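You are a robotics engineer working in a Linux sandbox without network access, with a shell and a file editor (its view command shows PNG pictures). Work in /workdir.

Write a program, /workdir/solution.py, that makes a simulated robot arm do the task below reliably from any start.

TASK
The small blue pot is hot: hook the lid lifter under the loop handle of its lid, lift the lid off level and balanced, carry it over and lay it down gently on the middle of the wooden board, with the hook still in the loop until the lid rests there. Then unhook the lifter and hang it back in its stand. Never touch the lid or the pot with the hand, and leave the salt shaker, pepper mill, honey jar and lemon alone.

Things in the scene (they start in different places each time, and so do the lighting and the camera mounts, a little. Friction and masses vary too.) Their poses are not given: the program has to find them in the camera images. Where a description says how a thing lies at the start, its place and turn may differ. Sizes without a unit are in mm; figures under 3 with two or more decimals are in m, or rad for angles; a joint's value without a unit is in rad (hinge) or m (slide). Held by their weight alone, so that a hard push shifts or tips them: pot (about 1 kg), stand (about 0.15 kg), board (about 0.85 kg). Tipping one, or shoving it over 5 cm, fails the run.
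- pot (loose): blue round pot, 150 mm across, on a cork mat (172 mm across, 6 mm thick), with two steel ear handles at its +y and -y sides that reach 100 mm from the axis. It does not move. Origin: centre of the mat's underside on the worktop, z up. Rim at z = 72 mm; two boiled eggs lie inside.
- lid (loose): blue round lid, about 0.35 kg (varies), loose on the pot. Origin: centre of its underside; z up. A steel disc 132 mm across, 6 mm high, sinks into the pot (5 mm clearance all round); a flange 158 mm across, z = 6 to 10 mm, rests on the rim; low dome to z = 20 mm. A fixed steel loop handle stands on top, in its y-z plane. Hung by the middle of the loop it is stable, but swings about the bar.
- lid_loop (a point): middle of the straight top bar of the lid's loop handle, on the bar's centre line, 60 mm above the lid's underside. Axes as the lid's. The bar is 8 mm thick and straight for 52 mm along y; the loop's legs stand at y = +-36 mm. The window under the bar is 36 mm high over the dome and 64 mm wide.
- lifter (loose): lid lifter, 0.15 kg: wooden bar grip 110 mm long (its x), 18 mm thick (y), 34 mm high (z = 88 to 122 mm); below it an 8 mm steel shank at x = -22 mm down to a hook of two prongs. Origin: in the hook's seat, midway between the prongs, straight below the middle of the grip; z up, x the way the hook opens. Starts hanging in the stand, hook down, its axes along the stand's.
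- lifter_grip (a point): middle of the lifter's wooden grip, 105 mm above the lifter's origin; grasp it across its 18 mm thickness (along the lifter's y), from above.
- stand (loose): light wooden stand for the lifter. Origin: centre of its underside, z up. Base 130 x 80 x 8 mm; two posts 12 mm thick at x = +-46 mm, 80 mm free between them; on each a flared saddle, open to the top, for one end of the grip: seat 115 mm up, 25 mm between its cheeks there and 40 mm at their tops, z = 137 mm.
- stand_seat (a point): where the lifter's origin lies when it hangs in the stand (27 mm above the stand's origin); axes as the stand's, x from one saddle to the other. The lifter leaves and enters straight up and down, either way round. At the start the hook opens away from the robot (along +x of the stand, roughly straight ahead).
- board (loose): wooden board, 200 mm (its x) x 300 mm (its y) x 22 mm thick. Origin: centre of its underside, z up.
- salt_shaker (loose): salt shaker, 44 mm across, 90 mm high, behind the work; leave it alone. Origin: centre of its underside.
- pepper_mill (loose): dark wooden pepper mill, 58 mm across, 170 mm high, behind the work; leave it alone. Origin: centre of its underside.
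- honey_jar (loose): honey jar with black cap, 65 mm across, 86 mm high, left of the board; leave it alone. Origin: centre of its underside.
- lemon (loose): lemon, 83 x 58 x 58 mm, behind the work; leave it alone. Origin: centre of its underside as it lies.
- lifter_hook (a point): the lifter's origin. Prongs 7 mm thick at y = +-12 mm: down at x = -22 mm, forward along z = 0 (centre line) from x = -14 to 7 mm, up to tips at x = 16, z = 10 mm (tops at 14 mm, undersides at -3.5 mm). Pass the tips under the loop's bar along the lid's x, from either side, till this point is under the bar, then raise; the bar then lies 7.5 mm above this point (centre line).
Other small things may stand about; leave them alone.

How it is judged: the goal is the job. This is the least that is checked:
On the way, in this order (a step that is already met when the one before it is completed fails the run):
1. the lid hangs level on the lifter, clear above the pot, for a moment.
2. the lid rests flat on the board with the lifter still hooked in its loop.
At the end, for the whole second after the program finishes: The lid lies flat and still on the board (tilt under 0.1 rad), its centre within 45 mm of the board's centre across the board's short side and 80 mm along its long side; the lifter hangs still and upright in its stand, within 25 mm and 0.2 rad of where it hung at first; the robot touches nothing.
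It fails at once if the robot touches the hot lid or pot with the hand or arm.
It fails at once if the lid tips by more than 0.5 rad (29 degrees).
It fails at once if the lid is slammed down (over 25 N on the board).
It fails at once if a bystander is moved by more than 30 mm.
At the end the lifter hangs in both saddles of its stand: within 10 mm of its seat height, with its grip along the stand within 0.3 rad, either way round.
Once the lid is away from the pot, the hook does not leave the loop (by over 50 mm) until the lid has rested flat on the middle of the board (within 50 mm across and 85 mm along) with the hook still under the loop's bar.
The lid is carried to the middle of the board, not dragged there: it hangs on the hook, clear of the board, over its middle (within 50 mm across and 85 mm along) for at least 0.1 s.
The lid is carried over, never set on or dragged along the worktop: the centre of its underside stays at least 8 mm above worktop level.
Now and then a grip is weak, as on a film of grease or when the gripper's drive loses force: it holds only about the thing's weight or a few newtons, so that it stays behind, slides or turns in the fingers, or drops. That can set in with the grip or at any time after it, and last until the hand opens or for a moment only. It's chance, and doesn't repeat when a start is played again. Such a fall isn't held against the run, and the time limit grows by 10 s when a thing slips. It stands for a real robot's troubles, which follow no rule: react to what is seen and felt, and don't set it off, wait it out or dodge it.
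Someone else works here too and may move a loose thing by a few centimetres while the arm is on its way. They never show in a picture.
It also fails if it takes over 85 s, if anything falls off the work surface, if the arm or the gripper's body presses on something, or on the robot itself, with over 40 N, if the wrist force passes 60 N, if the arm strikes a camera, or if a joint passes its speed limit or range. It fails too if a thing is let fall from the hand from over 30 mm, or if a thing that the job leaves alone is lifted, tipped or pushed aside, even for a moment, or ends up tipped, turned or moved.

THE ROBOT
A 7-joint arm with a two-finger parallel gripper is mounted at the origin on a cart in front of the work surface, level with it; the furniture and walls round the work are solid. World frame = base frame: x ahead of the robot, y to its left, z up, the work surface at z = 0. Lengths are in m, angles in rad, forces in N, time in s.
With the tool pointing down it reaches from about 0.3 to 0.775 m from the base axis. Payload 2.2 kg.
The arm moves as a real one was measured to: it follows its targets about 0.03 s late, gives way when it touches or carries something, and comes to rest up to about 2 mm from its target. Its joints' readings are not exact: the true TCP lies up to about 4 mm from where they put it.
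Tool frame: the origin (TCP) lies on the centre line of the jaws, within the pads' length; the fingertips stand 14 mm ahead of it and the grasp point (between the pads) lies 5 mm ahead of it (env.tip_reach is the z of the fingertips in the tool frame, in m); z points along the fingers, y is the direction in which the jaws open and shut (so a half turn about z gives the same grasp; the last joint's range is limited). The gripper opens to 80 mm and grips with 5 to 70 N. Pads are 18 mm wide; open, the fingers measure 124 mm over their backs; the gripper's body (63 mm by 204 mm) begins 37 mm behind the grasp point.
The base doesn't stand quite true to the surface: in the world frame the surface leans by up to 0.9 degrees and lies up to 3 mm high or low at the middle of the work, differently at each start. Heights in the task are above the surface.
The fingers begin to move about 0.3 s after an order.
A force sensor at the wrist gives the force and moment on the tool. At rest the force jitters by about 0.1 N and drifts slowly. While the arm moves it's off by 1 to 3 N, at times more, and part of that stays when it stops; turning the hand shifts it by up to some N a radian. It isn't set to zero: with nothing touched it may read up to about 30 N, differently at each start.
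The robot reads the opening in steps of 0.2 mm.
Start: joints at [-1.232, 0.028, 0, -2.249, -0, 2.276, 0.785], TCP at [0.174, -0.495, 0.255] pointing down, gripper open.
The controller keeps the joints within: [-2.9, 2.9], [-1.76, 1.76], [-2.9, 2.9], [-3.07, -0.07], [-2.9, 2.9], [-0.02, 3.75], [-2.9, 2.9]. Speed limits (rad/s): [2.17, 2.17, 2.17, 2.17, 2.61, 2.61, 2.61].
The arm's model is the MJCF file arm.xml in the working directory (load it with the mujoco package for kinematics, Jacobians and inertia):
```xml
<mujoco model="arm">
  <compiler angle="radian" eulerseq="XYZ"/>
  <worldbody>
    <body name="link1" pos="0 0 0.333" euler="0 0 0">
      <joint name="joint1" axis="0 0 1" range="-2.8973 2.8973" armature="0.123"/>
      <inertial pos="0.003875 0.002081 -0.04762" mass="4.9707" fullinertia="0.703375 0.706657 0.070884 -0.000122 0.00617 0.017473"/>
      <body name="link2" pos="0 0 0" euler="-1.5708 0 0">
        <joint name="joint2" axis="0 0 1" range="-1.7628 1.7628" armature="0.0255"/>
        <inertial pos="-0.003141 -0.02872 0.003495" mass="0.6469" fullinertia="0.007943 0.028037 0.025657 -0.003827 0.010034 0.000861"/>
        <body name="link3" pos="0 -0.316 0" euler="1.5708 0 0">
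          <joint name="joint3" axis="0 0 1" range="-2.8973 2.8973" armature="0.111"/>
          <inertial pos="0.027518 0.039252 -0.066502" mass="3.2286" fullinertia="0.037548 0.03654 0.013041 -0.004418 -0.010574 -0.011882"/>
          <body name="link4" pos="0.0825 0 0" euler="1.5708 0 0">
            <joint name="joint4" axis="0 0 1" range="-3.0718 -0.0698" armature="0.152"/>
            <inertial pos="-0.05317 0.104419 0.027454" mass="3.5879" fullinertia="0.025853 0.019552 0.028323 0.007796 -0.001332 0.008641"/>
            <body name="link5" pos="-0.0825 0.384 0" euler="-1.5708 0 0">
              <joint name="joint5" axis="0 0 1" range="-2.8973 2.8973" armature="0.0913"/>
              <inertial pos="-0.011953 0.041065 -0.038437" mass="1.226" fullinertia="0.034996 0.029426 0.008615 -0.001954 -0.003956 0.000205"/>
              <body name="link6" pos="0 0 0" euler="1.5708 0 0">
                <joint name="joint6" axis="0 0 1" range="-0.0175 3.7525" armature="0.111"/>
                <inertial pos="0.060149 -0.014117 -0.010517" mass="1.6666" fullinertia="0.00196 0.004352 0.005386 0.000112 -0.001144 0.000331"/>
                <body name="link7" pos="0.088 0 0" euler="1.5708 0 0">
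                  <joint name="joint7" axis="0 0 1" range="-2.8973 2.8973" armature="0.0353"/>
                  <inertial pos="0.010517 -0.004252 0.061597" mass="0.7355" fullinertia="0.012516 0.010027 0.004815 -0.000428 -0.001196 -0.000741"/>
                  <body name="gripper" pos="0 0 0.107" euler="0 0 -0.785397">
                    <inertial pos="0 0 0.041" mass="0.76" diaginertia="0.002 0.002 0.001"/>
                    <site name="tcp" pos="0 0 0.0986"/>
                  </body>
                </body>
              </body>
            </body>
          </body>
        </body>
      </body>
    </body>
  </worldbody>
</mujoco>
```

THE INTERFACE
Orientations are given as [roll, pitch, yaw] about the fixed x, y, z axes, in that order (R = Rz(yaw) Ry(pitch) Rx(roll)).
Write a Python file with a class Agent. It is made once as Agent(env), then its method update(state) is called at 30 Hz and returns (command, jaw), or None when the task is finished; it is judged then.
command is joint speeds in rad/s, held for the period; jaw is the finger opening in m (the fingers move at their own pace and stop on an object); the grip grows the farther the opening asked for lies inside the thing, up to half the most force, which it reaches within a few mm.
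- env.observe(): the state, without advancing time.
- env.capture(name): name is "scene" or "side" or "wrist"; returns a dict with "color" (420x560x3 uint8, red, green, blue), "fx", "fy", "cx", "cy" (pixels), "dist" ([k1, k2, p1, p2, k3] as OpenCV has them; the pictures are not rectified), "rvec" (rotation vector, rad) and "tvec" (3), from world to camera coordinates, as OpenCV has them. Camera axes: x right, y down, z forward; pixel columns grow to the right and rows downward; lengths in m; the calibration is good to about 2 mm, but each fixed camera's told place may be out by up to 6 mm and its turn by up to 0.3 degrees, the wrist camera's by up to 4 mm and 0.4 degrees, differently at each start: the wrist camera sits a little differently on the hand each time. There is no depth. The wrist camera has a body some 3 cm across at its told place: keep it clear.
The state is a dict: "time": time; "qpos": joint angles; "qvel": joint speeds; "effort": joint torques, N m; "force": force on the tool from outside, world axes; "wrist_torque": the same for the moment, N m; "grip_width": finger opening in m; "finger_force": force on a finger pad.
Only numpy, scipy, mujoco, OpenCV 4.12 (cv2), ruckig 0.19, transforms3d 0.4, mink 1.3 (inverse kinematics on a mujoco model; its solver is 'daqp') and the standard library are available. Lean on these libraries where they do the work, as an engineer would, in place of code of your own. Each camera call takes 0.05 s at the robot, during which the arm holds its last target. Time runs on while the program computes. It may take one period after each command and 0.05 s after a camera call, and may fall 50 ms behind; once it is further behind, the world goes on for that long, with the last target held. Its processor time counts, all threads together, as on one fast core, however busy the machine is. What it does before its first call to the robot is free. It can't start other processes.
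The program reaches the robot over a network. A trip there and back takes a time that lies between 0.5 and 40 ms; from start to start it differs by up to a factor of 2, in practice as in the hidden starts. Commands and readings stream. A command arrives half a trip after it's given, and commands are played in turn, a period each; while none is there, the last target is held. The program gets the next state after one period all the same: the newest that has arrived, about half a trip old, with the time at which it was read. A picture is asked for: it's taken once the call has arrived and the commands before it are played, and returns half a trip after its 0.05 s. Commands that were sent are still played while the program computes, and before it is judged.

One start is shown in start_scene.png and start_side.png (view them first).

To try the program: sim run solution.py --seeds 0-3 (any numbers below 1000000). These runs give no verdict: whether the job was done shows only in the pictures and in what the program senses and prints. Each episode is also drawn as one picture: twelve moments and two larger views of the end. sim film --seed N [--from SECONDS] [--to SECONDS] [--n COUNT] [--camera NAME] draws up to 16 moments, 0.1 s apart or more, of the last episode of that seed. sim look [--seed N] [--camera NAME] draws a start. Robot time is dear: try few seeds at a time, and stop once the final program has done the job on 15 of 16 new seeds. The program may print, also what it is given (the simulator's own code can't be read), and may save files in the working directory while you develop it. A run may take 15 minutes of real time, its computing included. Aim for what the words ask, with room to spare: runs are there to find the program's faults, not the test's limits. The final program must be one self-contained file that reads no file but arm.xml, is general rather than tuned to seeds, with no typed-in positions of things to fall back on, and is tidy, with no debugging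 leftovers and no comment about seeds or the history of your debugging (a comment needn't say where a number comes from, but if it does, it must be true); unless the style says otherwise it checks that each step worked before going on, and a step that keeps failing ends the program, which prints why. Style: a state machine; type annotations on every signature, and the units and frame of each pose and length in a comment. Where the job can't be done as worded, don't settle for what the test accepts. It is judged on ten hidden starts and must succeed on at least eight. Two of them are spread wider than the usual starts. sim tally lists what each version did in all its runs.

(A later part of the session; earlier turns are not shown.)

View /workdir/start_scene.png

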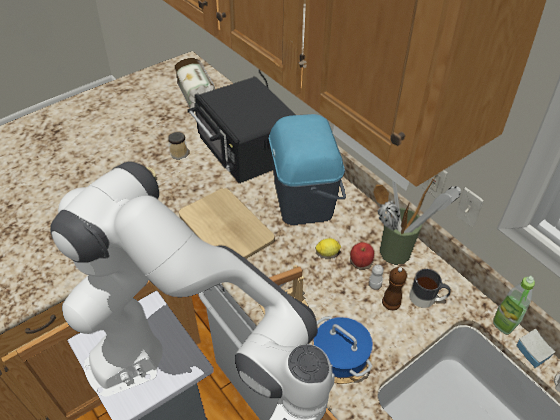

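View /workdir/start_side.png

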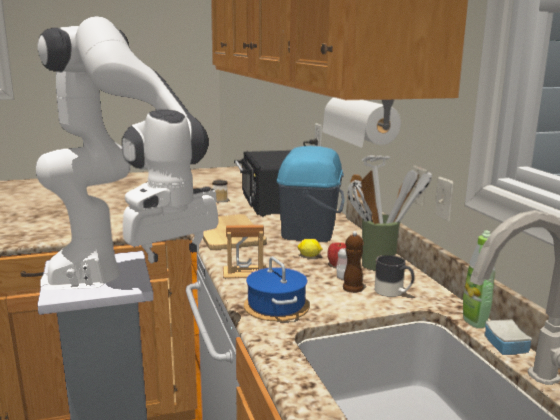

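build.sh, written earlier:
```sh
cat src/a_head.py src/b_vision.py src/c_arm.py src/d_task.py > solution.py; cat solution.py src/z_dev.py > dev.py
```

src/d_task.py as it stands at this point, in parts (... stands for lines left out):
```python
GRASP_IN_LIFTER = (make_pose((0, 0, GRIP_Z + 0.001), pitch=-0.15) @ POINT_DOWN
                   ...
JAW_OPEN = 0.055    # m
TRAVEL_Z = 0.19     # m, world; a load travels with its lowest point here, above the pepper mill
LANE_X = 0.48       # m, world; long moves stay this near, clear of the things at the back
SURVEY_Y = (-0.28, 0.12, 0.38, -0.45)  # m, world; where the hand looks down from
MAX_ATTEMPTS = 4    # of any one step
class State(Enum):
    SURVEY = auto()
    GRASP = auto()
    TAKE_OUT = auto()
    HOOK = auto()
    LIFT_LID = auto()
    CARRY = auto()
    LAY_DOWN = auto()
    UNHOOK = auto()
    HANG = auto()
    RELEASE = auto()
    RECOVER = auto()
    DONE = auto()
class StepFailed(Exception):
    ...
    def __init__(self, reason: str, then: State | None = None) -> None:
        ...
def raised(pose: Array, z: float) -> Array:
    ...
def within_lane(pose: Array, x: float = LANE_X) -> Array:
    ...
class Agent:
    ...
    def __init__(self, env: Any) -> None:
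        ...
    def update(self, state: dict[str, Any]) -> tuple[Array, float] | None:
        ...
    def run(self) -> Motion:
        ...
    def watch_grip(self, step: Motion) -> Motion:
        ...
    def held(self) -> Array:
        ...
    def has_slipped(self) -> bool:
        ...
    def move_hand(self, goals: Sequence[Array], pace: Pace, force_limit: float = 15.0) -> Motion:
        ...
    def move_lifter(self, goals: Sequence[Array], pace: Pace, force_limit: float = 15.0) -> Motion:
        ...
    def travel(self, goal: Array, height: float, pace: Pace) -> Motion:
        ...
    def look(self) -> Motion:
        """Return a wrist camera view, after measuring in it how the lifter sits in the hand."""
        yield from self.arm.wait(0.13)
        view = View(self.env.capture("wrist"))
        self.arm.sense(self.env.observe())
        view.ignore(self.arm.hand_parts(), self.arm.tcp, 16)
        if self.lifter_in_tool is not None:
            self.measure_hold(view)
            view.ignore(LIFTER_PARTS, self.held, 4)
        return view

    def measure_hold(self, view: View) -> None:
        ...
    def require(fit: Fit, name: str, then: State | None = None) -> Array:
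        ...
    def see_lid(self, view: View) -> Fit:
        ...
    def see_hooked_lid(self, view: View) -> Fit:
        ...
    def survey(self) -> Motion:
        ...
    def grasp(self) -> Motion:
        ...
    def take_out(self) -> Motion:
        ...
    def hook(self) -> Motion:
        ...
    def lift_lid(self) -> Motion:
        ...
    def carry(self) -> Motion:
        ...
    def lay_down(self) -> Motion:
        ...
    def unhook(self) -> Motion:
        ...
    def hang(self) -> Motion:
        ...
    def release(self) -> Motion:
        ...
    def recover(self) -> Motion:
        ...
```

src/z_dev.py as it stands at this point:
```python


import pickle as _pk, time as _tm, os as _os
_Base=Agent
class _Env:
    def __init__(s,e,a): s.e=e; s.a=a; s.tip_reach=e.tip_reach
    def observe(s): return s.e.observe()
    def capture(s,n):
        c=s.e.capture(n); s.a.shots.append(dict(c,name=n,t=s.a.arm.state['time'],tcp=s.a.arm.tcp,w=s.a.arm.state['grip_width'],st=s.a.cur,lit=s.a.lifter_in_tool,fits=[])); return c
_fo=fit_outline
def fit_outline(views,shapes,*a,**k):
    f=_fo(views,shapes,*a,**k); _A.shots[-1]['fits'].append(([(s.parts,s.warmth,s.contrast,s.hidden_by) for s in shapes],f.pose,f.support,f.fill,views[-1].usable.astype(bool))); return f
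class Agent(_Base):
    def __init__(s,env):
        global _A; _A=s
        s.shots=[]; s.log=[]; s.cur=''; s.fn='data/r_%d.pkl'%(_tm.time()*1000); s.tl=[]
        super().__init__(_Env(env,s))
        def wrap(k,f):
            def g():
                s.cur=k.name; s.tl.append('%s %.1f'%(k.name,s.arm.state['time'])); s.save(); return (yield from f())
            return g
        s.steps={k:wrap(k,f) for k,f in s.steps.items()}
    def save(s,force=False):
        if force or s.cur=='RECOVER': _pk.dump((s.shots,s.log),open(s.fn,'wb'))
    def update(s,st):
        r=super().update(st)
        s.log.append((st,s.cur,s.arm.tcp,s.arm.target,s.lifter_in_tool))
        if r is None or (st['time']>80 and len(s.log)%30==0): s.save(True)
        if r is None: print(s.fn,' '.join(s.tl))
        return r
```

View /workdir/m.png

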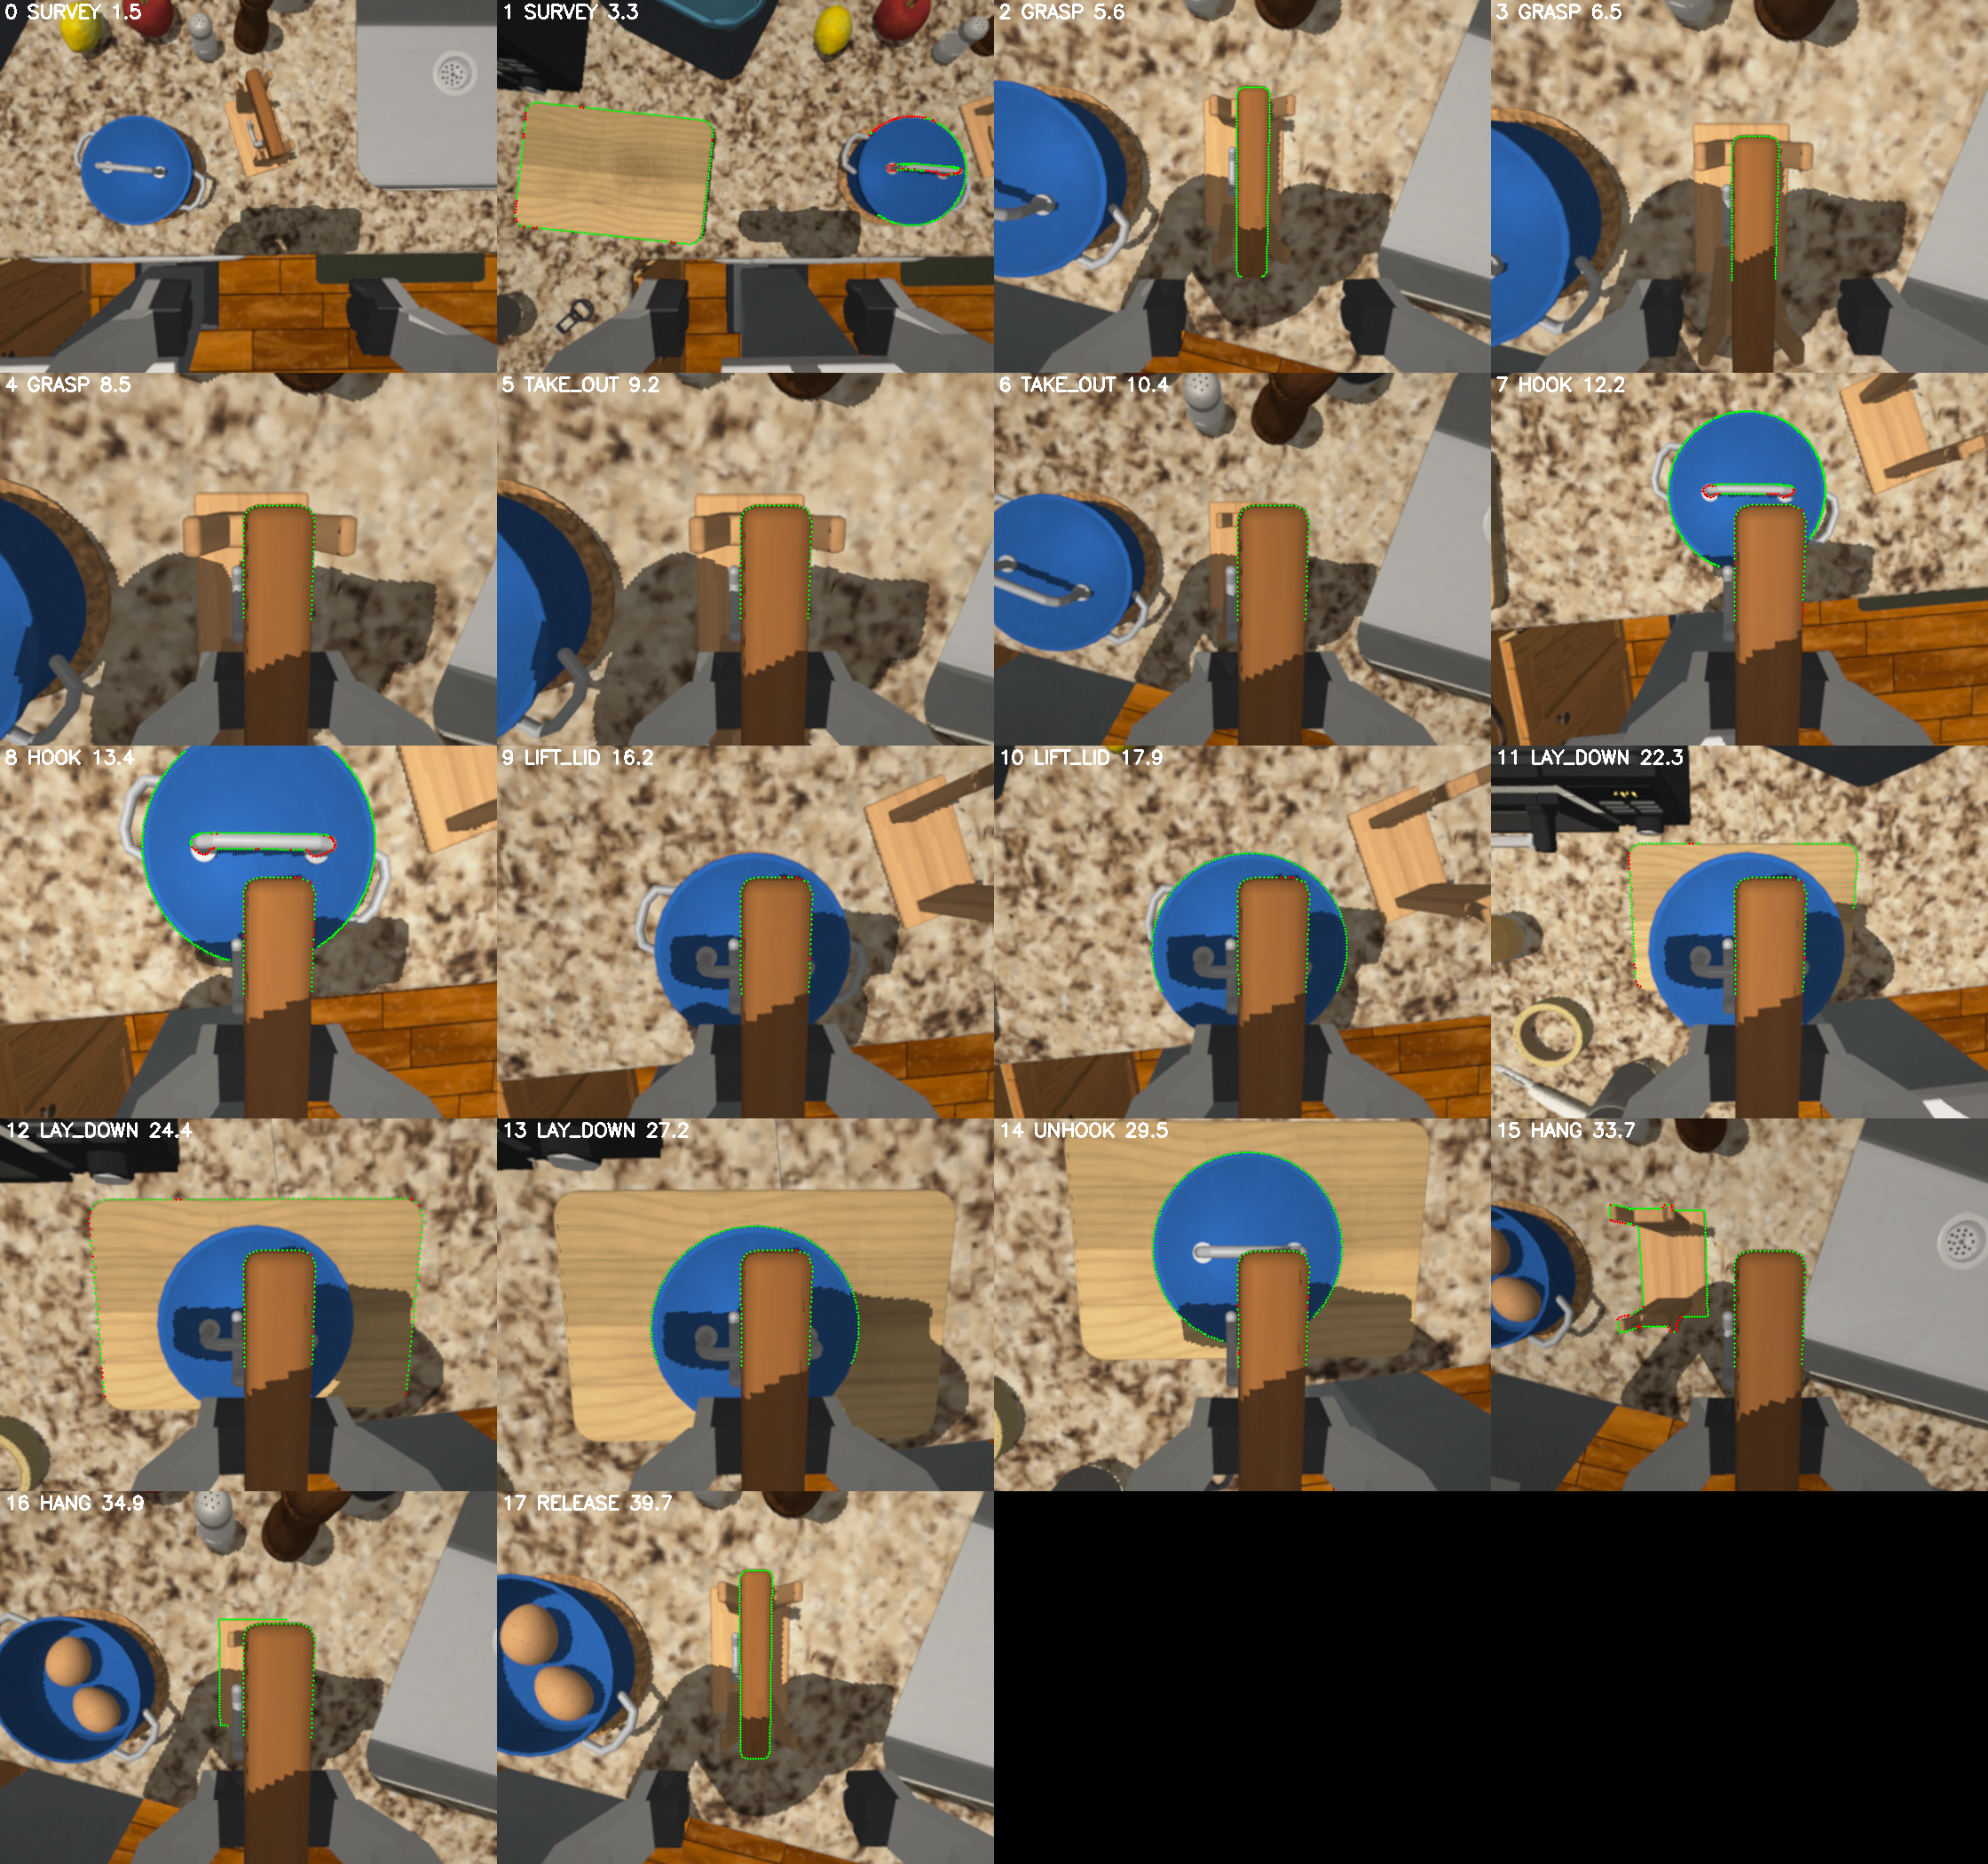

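```bash
cd /workdir; cat > plot.py <<'E'
import pickle,glob,sys,numpy as np,cv2
f=sys.argv[1] if len(sys.argv)>1 and sys.argv[1]!='-' else sorted(glob.glob('data/r_*'))[-1]
S,L=pickle.load(open(f,'rb'))
t=np.array([l[0]['time'] for l in L]);F=np.array([l[0]['force'] for l in L]);F-=F[0];M=np.array([l[0]['wrist_torque'] for l in L]);M-=M[0]
a,b=(map(float,sys.argv[2].split(':')) if len(sys.argv)>2 else (0,t[-1]))
rows=[('F',F,-10,10),('M',M,-.5,.5),('z',np.array([[l[2][2,3]] for l in L]),.1,.45),('err',np.array([l[2][:3,3]-l[3][:3,3] for l in L])*1000,-5,5),('w,ff',np.array([[l[0]['grip_width']*1000,l[0]['finger_force']] for l in L]),0,60)]
im=np.full((len(rows)*230,1800,3),255,np.uint8);X=((t-a)/(b-a)*1800).astype(int)
for i in range(1,len(L)):
    if L[i][1]!=L[i-1][1]: cv2.line(im,(X[i],0),(X[i],2000),(150,150,150)); cv2.putText(im,'%s %.1f'%(L[i][1][:5],t[i]),(X[i],30),0,.45,(0,0,0))
for k,(n,Y,lo,hi) in enumerate(rows):
    for g in np.linspace(0,1,5): y=int(k*230+220-g*210); cv2.line(im,(0,y),(1800,y),(220,220,220)); cv2.putText(im,'%s %.2f'%(n,lo+g*(hi-lo)),(0,y),0,.4,(0,0,0))
    for j in range(Y.shape[1]): cv2.polylines(im,[np.c_[X,k*230+220-np.clip((Y[:,j]-lo)/(hi-lo),0,1)*210].astype(np.int32)],False,[(0,0,255),(0,160,0),(255,0,0)][j])
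cv2.imwrite('m2.png',im)
E
python plot.py
python - <<'E'
s=open('src/d_task.py').read()
s=s.replace('''        view.ignore(self.arm.hand_parts(), self.arm.tcp, 16)
        if self.lifter_in_tool is not None:
            self.measure_hold(view)
            view.ignore(LIFTER_PARTS, self.held, 4)
''','''        if self.lifter_in_tool is not None:
            self.measure_hold(view)
            view.ignore(LIFTER_PARTS, self.held, 4)
        view.ignore(self.arm.hand_parts(), self.arm.tcp, 16)
''')
open('src/d_task.py','w').write(s)
E
sh build.sh; sim run dev.py --seeds 1-6
```

View /workdir/m2.png

View /workdir/pics/film_6_0.png

```text
seed 1: ran (24.16 s, 2.12 s of it while the program computed)
  peaks (forces smoothed over 0.04 s; joint_speed as a share of its limit): {'wrist_N': 2.62, 'joint_speed': 0.82}
  printed:
    5.5 s, GRASP: cannot see the lifter where it should be
    11.3 s, GRASP: cannot see the lifter where it should be
    17.0 s, GRASP: cannot see the lifter where it should be
    22.8 s, GRASP: cannot see the lifter where it should be
    Giving up in GRASP: cannot see the lifter where it should be
    data/r_1799217425117.pkl SURVEY 0.0 GRASP 3.3 SURVEY 5.5 GRASP 9.1 SURVEY 11.3 GRASP 14.9 SURVEY 17.0 GRASP 20.6
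seed 2: ran (41.14 s, 0.72 s of it while the program computed)
  peaks (forces smoothed over 0.04 s; joint_speed as a share of its limit): {'wrist_N': 5.93, 'joint_speed': 0.52}; upsets: ['board was moved 19 mm at 24.9 s']
  printed:
    39.8 s: the lid lies on the board and the lifter hangs in its stand
    data/r_1799217425106.pkl SURVEY 0.0 GRASP 3.3 TAKE_OUT 8.7 HOOK 10.7 LIFT_LID 15.5 CARRY 18.6 LAY_DOWN 22.3 UNHOOK 27.4 HANG 29.7 RELEASE 37.5
seed 3: ran (47.18 s, 0.74 s of it while the program computed)
  peaks (forces smoothed over 0.04 s; joint_speed as a share of its limit): {'wrist_N': 6.32, 'joint_speed': 0.55}; upsets: ['board was moved 25 mm at 30.6 s']
  printed:
    8.6 s, TAKE_OUT: the lifter slips in the fingers
    45.8 s: the lid lies on the board and the lifter hangs in its stand
    data/r_1799217425117.pkl SURVEY 0.0 GRASP 3.3 TAKE_OUT 7.9 RELEASE 8.6 GRASP 10.8 TAKE_OUT 14.1 HOOK 16.1 LIFT_LID 20.8 CARRY 23.9 LAY_DOWN 29.6 UNHOOK 34.7 HANG 37.0 RELEASE 43.5
seed 4: ran (32.66 s, 4.33 s of it while the program computed)
  peaks (forces smoothed over 0.04 s; joint_speed as a share of its limit): {'wrist_N': 2.62, 'joint_speed': 0.89}
  printed:
    7.8 s, GRASP: cannot see the lifter where it should be
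    15.5 s, GRASP: cannot see the lifter where it should be
    23.3 s, GRASP: cannot see the lifter where it should be
    31.2 s, GRASP: cannot see the lifter where it should be
    Giving up in GRASP: cannot see the lifter where it should be
    data/r_1799217425044.pkl SURVEY 0.0 GRASP 5.3 SURVEY 7.8 GRASP 13.2 SURVEY 15.5 GRASP 21.0 SURVEY 23.3 GRASP 28.8
seed 5: ran (28.64 s, 1.11 s of it while the program computed)
  peaks (forces smoothed over 0.04 s; joint_speed as a share of its limit): {'wrist_N': 5.22, 'joint_speed': 0.52}
  printed:
    26.3 s, LAY_DOWN: cannot see the board where it should be
    26.6 s, LAY_DOWN: cannot see the board where it should be
    26.9 s, LAY_DOWN: cannot see the board where it should be
    27.2 s, LAY_DOWN: cannot see the board where it should be
    Giving up in LAY_DOWN: cannot see the board where it should be
    data/r_1799217450567.pkl SURVEY 0.0 GRASP 3.3 TAKE_OUT 8.0 HOOK 10.1 LIFT_LID 14.5 CARRY 17.6 LAY_DOWN 24.0 LAY_DOWN 26.3 LAY_DOWN 26.6 LAY_DOWN 26.9
seed 6: ran (39.8 s, 1.77 s of it while the program computed)
  peaks (forces smoothed over 0.04 s; joint_speed as a share of its limit): {'wrist_N': 5.11, 'joint_speed': 0.52}
  printed:
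    14.6 s, HOOK: cannot see the lid where it should be
    36.7 s, HANG: cannot see the stand where it should be
    37.4 s, HANG: cannot see the stand where it should be
    37.9 s, HANG: cannot see the stand where it should be
    38.4 s, HANG: cannot see the stand where it should be
    Giving up in HANG: cannot see the stand where it should be
    data/r_1799217460542.pkl SURVEY 0.0 GRASP 5.2 TAKE_OUT 11.1 HOOK 13.1 HOOK 14.6 LIFT_LID 17.7 CARRY 20.8 LAY_DOWN 25.3 UNHOOK 30.5 HANG 32.8 HANG 36.7 HANG 37.4 HANG 37.9
seed 1 drawn, picture: /workdir/pics/film_12_1.png
seed 2 drawn, picture: /workdir/pics/film_12_2.png
seed 3 drawn, picture: /workdir/pics/film_12_3.png
seed 4 drawn, picture: /workdir/pics/film_12_4.png
seed 5 drawn, picture: /workdir/pics/film_12_5.png
seed 6 drawn, picture: /workdir/pics/film_12_6.png
6 run
```

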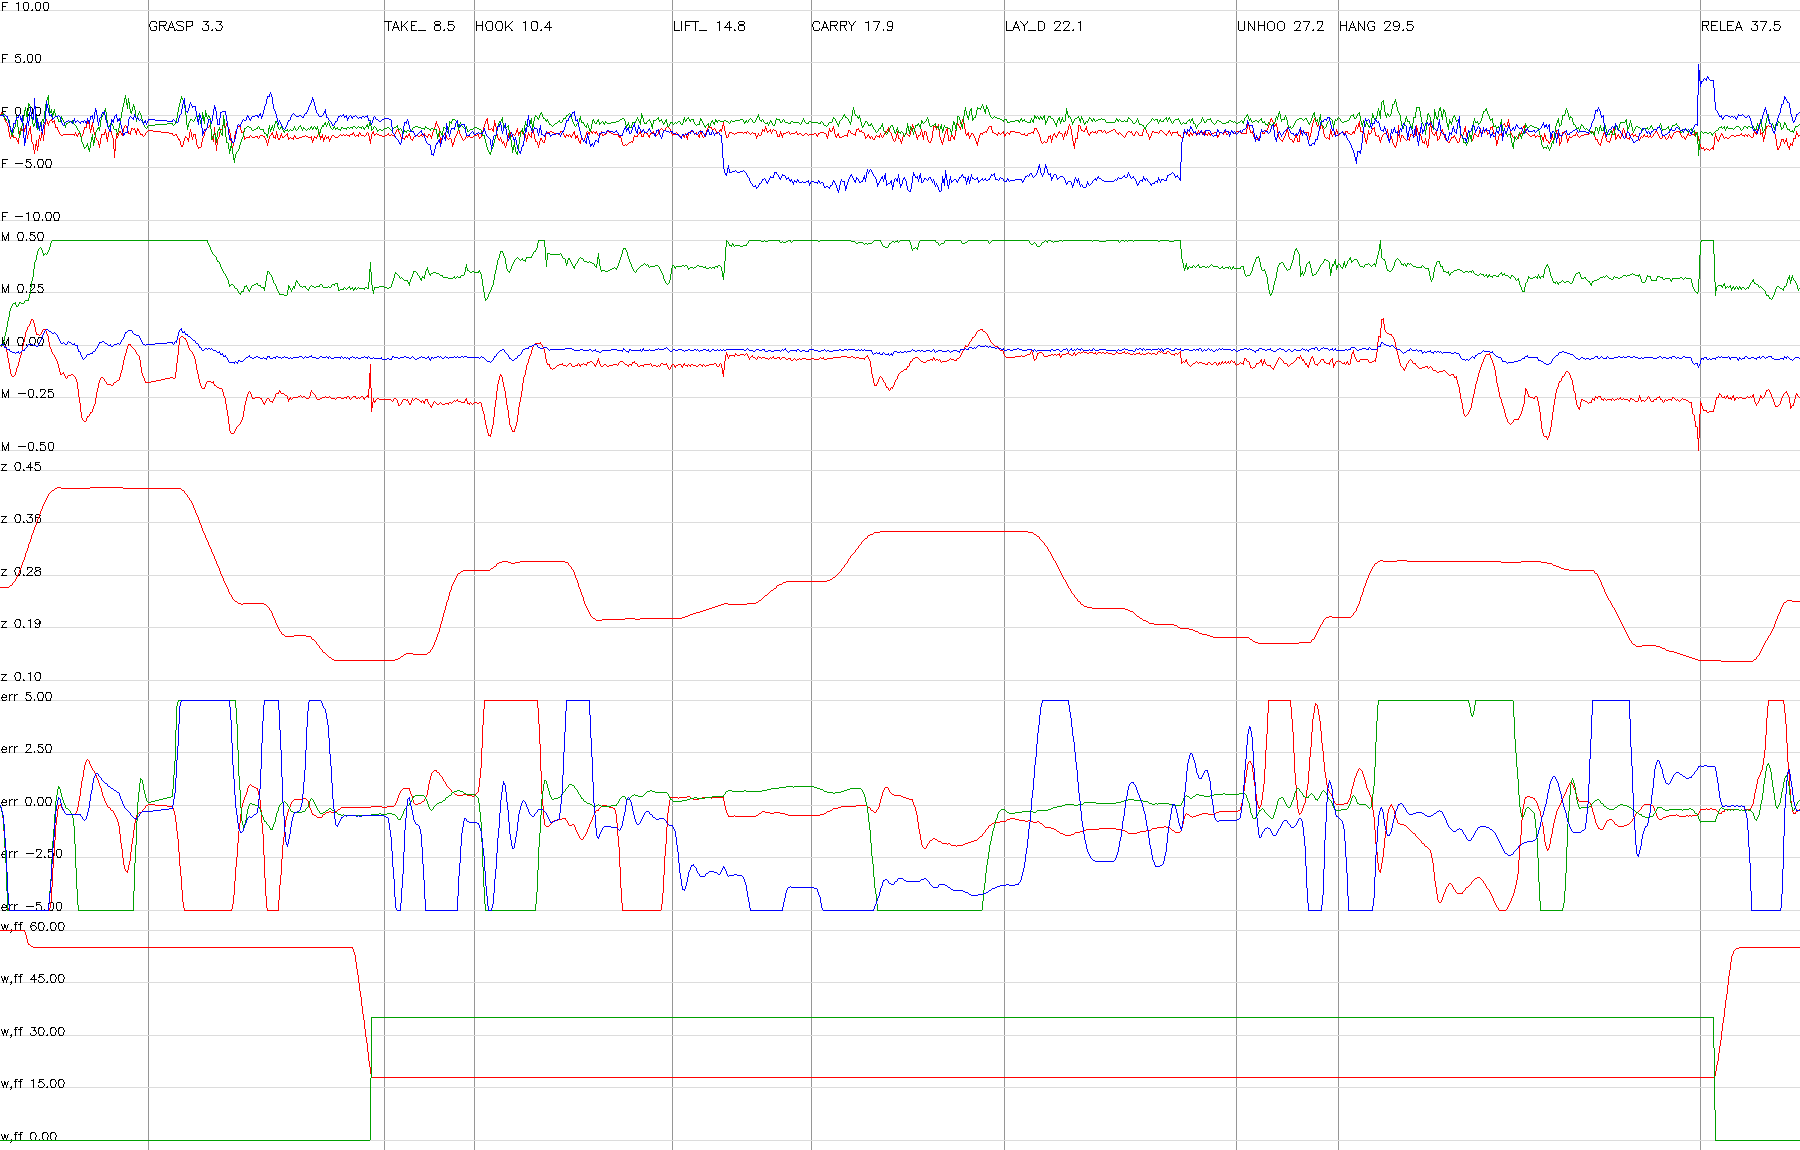

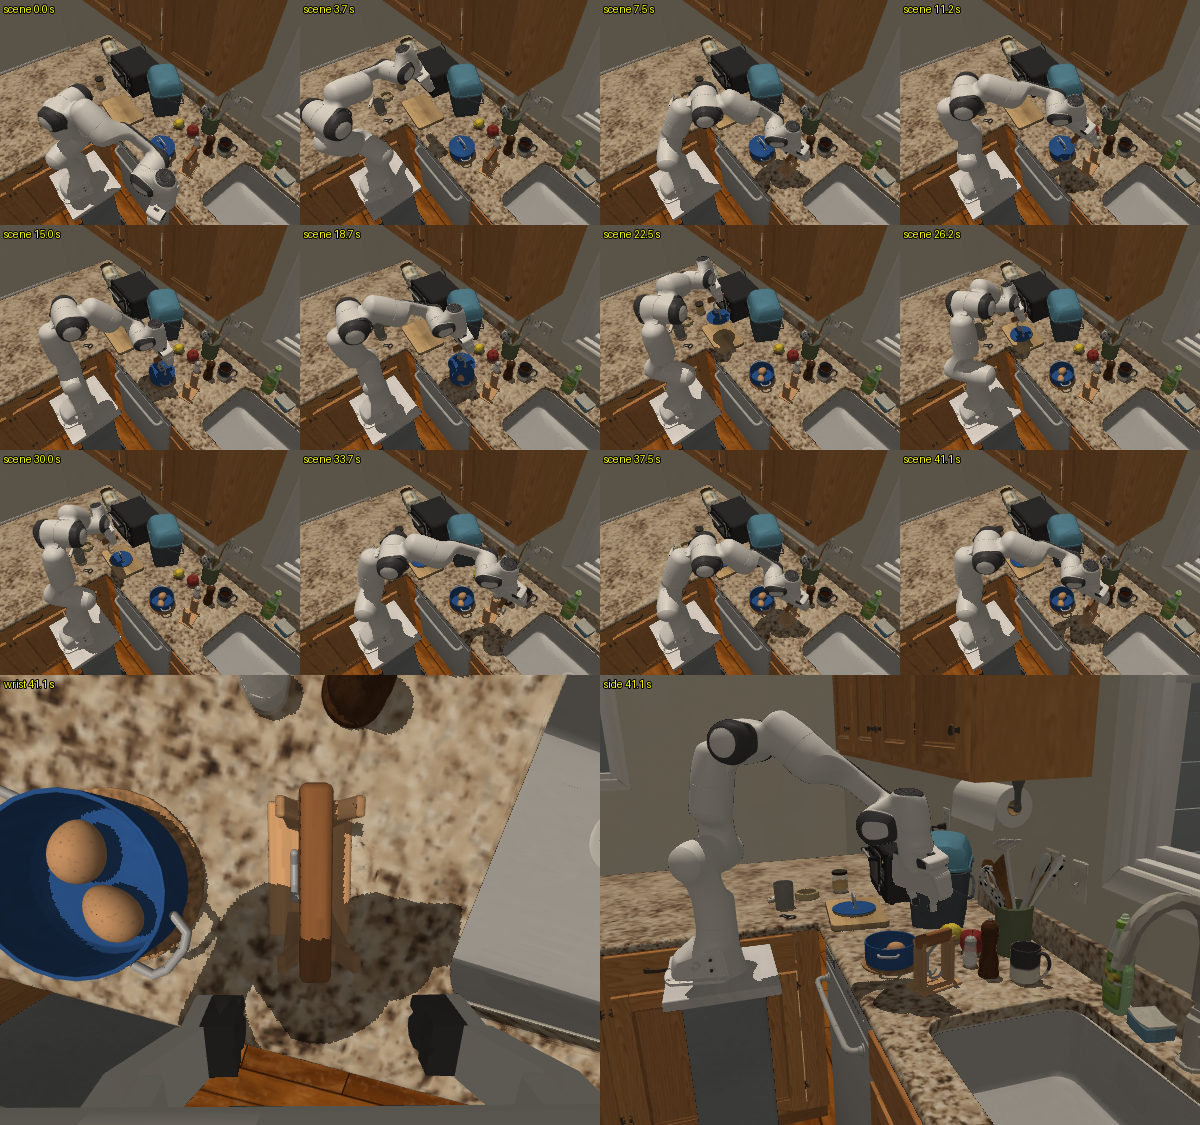

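```bash
cd /workdir; sed -i "s|s.fn='data/r_%d.pkl'%(_tm.time()\*1000)|s.fn='data/r_%d_%s.pkl'%(_tm.time(),_os.urandom(2).hex())|" src/z_dev.py; python rep.py data/r_1799217425044.pkl 0:4 | head -22; cp m.png a.png;  python rep.py data/r_1799217450567.pkl 9:13 | tail -22; cp m.png b.png; python rep.py data/r_1799217460542.pkl 4:20 ; cp m.png c.png; python -c "
import cv2,numpy as np
cv2.imwrite('m.png',np.vstack([cv2.imread(x+'.png') for x in 'abc']))"
```

View /workdir/m.png

```text
0 SURVEY 1.5 wrist tcp [ 399.5 -280.2  419.6]
1 SURVEY 3.3 wrist tcp [400.  120.1 419.7]
     grip     [338.  -37.6  30.5] [-0.    -0.     1.515] 0.91 0.98 n=4
     board    [510.4 378.7  -5.8] [-0.     0.     0.085] 0.31 0.82 n=3
     disc     [527.4 -47.4  60.5] [ 0.001 -0.    -0.173] 0.93 0.93 n=1
     lid+loop [527.9 -47.7  60.6] [ 0.002  0.003 -0.378] 0.69 0.93 n=1
2 SURVEY 5.2 wrist tcp [400.6 380.4 419.7]
     grip     [338.  -37.6  30.5] [-0.    -0.     1.515] 0.91 0.98 n=4
     board    [464.8 374.6  -2.8] [-0.     0.     0.055] 0.58 0.86 n=3
     disc     [527.4 -47.4  60.5] [ 0.001 -0.    -0.173] 0.93 0.93 n=1
     lid+loop [527.9 -47.7  60.6] [ 0.002  0.003 -0.378] 0.69 0.93 n=1
3 GRASP 7.7 wrist tcp [337.1 -69.  241.3]
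     grip     [328.3 -45.3  27.5] [-0.    -0.     1.578] 0.17 0.25 n=4
4 SURVEY 9.5 wrist tcp [ 400.  -279.3  420.2]
5 SURVEY 11.2 wrist tcp [400.  120.1 419.7]
     grip     [337.8 -36.9  30. ] [-0.     0.    -1.627] 0.91 0.98 n=2
     board    [511.7 379.3  -9.2] [-0.    0.    0.07] 0.37 0.82 n=3
     disc     [527.4 -47.4  60.4] [ 0.001 -0.    -0.002] 0.94 0.93 n=1
     lid+loop [527.9 -47.7  60.5] [ 0.002  0.003 -0.378] 0.70 0.93 n=1
6 SURVEY 13.1 wrist tcp [400.6 380.4 419.7]
     grip     [337.8 -36.9  30. ] [-0.     0.    -1.627] 0.91 0.98 n=2
     board    [464.8 374.6  -2.9] [-0.     0.     0.055] 0.59 0.86 n=3
     disc     [ 499.1 -286.1   52.4] [ 0.     0.    -0.003] 1.00 0.92 n=1
     lid+loop [ 499.3 -286.2   52.6] [ 0.002  0.004 -0.226] 0.73 0.92 n=1
9 LIFT_LID 15.9 wrist tcp [ 501.2 -284.8  216.1]
     hand     [ 0.  -0.9 -2.6] [-0.003  0.164 -0.003] 0.87 0.91 n=1
10 LIFT_LID 17.5 wrist tcp [ 501.1 -284.8  254.1]
     hand     [ 0.  -0.9 -2.5] [-0.003  0.164 -0.003] 0.85 0.91 n=1
     disc     [ 497.6 -284.8   90.5] [ 0.    -0.002 -0.224] 1.00 0.94 n=1
11 LAY_DOWN 24.1 wrist tcp [451.1 375.7 347. ]
     hand     [ 0.1 -1.  -2.4] [-0.003  0.161 -0.002] 0.89 0.91 n=1
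     board    [451.3 381.1  -3.9] [-0.     0.     0.012] 0.68 0.92 n=3
12 LAY_DOWN 26.3 wrist tcp [450.2 381.8 216.1]
     hand     [ 0.  -1.  -2.7] [-0.003  0.158 -0.002] 0.92 0.92 n=1
     board    [499.  380.6  -2.9] [0.    0.    0.014] 0.31 0.69 n=3
13 LAY_DOWN 26.6 wrist tcp [450.2 381.8 216.1]
     hand     [ 0.  -1.  -2.7] [-0.003  0.158 -0.002] 0.92 0.91 n=1
     board    [499.1 380.6  -2.9] [0.    0.    0.014] 0.30 0.69 n=3
14 LAY_DOWN 26.9 wrist tcp [450.2 381.8 216. ]
     hand     [ 0.1 -1.  -2.7] [-0.003  0.158 -0.003] 0.92 0.92 n=1
     board    [498.9 380.6  -3. ] [0.    0.    0.014] 0.31 0.69 n=3
15 LAY_DOWN 27.1 wrist tcp [450.2 381.8 216. ]
     hand     [ 0.  -1.  -2.7] [-0.003  0.158 -0.003] 0.92 0.92 n=1
     board    [499.1 380.7  -2.9] [0.    0.    0.015] 0.30 0.69 n=3
0 SURVEY 1.5 wrist tcp [ 399.5 -280.2  419.5]
1 SURVEY 3.3 wrist tcp [400.  120.1 419.7]
     grip     [ 487.3 -321.    20.6] [-0.001  0.    -0.222] 1.00 0.99 n=1
     board    [489.7 374.2  -2.3] [0.    0.    0.034] 0.46 0.81 n=3
     disc     [ 483.7 -148.4   63.2] [0.001 0.    0.072] 0.84 0.92 n=1
     lid+loop [ 483.8 -148.6   64. ] [ 0.     0.001 -0.484] 0.46 0.92 n=1
2 SURVEY 5.2 wrist tcp [400.6 380.4 419.7]
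     grip     [ 487.3 -321.    20.6] [-0.001  0.    -0.222] 1.00 0.99 n=1
     board    [441.5 370.9   4.6] [-0.001  0.     0.035] 0.68 0.90 n=3
     disc     [ 483.7 -148.4   63.2] [0.001 0.    0.072] 0.84 0.92 n=1
     lid+loop [ 483.8 -148.6   64. ] [ 0.     0.001 -0.484] 0.46 0.92 n=1
3 GRASP 8.2 wrist tcp [ 458.  -314.5  231. ]
     grip     [ 485.1 -320.6   27.1] [ 0.     0.    -0.223] 1.00 1.00 n=1
4 GRASP 9.1 wrist tcp [ 484.6 -321.2  177.8]
     grip     [ 485.  -321.2   25.3] [-0.     0.    -0.226] 1.00 1.00 n=1
5 GRASP 11.1 wrist tcp [ 484.2 -321.5  135.8]
     hand     [-0.  -1.2 -1.8] [ 0.001  0.182 -0.001] 1.00 0.99 n=1
6 TAKE_OUT 11.8 wrist tcp [ 484.2 -320.8  145.6]
     hand     [-0.  -1.1 -1.9] [ 0.001  0.181 -0.001] 1.00 0.99 n=1
7 TAKE_OUT 13.1 wrist tcp [ 481.5 -319.3  281.1]
     hand     [-1.  -1.2 -4.6] [ 0.001  0.193 -0.002] 0.93 0.99 n=1
8 HOOK 14.6 wrist tcp [ 418.3 -112.9  299. ]
     hand     [-0.8 -1.2 -4.7] [ 0.001  0.179 -0.001] 0.97 0.98 n=1
     disc     [ 482.9 -149.2   62.9] [-0.     0.    -0.014] 1.00 0.92 n=1
     lid+loop [ 483.4 -149.4   62.5] [ 0.     0.006 -0.498] 0.37 0.92 n=1
9 HOOK 15.2 wrist tcp [ 417.4 -112.8  299.2]
     hand     [-0.8 -1.2 -4.7] [ 0.001  0.178 -0.001] 0.96 0.98 n=1
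     disc     [ 482.9 -149.1   62.9] [-0.     0.    -0.021] 1.00 0.92 n=1
     lid+loop [ 483.4 -149.4   62.5] [ 0.     0.006 -0.498] 0.43 0.92 n=1
10 HOOK 16.3 wrist tcp [ 418.4 -111.9  204.3]
     hand     [-0.7 -1.2 -4.7] [ 0.002  0.171 -0.001] 0.99 0.98 n=1
     disc     [ 482.1 -150.3   65.1] [-0.    -0.    -0.022] 1.00 0.92 n=1
     lid+loop [ 482.8 -150.7   65.4] [ 0.     0.01  -0.501] 0.62 0.92 n=1
11 LIFT_LID 19.1 wrist tcp [ 484.4 -151.1  231.5]
     hand     [-0.7 -1.2 -4.6] [ 0.002  0.17  -0.001] 0.99 0.98 n=1
12 LIFT_LID 20.7 wrist tcp [ 484.6 -151.2  269.4]
     hand     [-0.7 -1.2 -4.6] [ 0.002  0.171 -0.001] 0.99 0.98 n=1
     disc     [ 480.9 -149.8  103.4] [-0.006  0.    -0.503] 1.00 0.94 n=1
13 LAY_DOWN 25.4 wrist tcp [441.  371.8 349.2]
     hand     [-0.7 -1.2 -4.5] [ 0.002  0.169 -0.   ] 0.96 0.98 n=1
     board    [443.  369.4   1.3] [-0.     0.     0.032] 0.75 0.98 n=2
14 LAY_DOWN 27.5 wrist tcp [441.8 370.6 223.5]
     hand     [-0.7 -1.2 -4.5] [ 0.002  0.17  -0.001] 0.96 0.98 n=1
     board    [443.6 367.8   2.5] [-0.     0.001  0.031] 0.72 0.94 n=3
15 LAY_DOWN 30.4 wrist tcp [443.1 369.5 173.8]
     hand     [-0.7 -1.2 -4.8] [ 0.002  0.162 -0.   ] 0.99 0.98 n=1
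     disc     [437.7 369.   22.4] [0.003 0.001 0.033] 1.00 0.93 n=1
16 UNHOOK 32.7 wrist tcp [382.6 368.1 206.7]
     hand     [-0.9 -1.2 -4.7] [0.002 0.165 0.   ] 0.97 0.99 n=1
     disc     [438.  369.2  21.3] [-0.     0.     0.035] 1.00 0.96 n=1
17 HANG 36.6 wrist tcp [ 428.6 -388.9  298.4]
     hand     [-1.1 -1.2 -4.7] [ 0.001  0.189 -0.002] 0.87 0.99 n=1
     stand    [ 479.4 -328.7    2.6] [ 0.001 -0.    -0.46 ] 0.27 0.77 n=4
18 HANG 37.4 wrist tcp [ 428.5 -389.3  298.4]
     hand     [-1.1 -1.2 -4.7] [ 0.001  0.191 -0.002] 0.88 0.99 n=1
     stand    [ 479.7 -329.     3.1] [ 0.001 -0.    -0.459] 0.27 0.77 n=4
19 HANG 37.8 wrist tcp [ 428.8 -389.4  298.6]
     hand     [-1.1 -1.1 -4.7] [ 0.001  0.193 -0.003] 0.88 0.99 n=1
     stand    [ 482.7 -325.8    3.4] [ 0.001 -0.001 -0.371] 0.31 0.77 n=4
20 HANG 38.3 wrist tcp [ 428.9 -389.4  298.6]
     hand     [-1.1 -1.1 -4.7] [ 0.001  0.194 -0.003] 0.88 0.99 n=1
     stand    [ 482.5 -325.6    2.6] [ 0.001 -0.001 -0.374] 0.33 0.78 n=4
```

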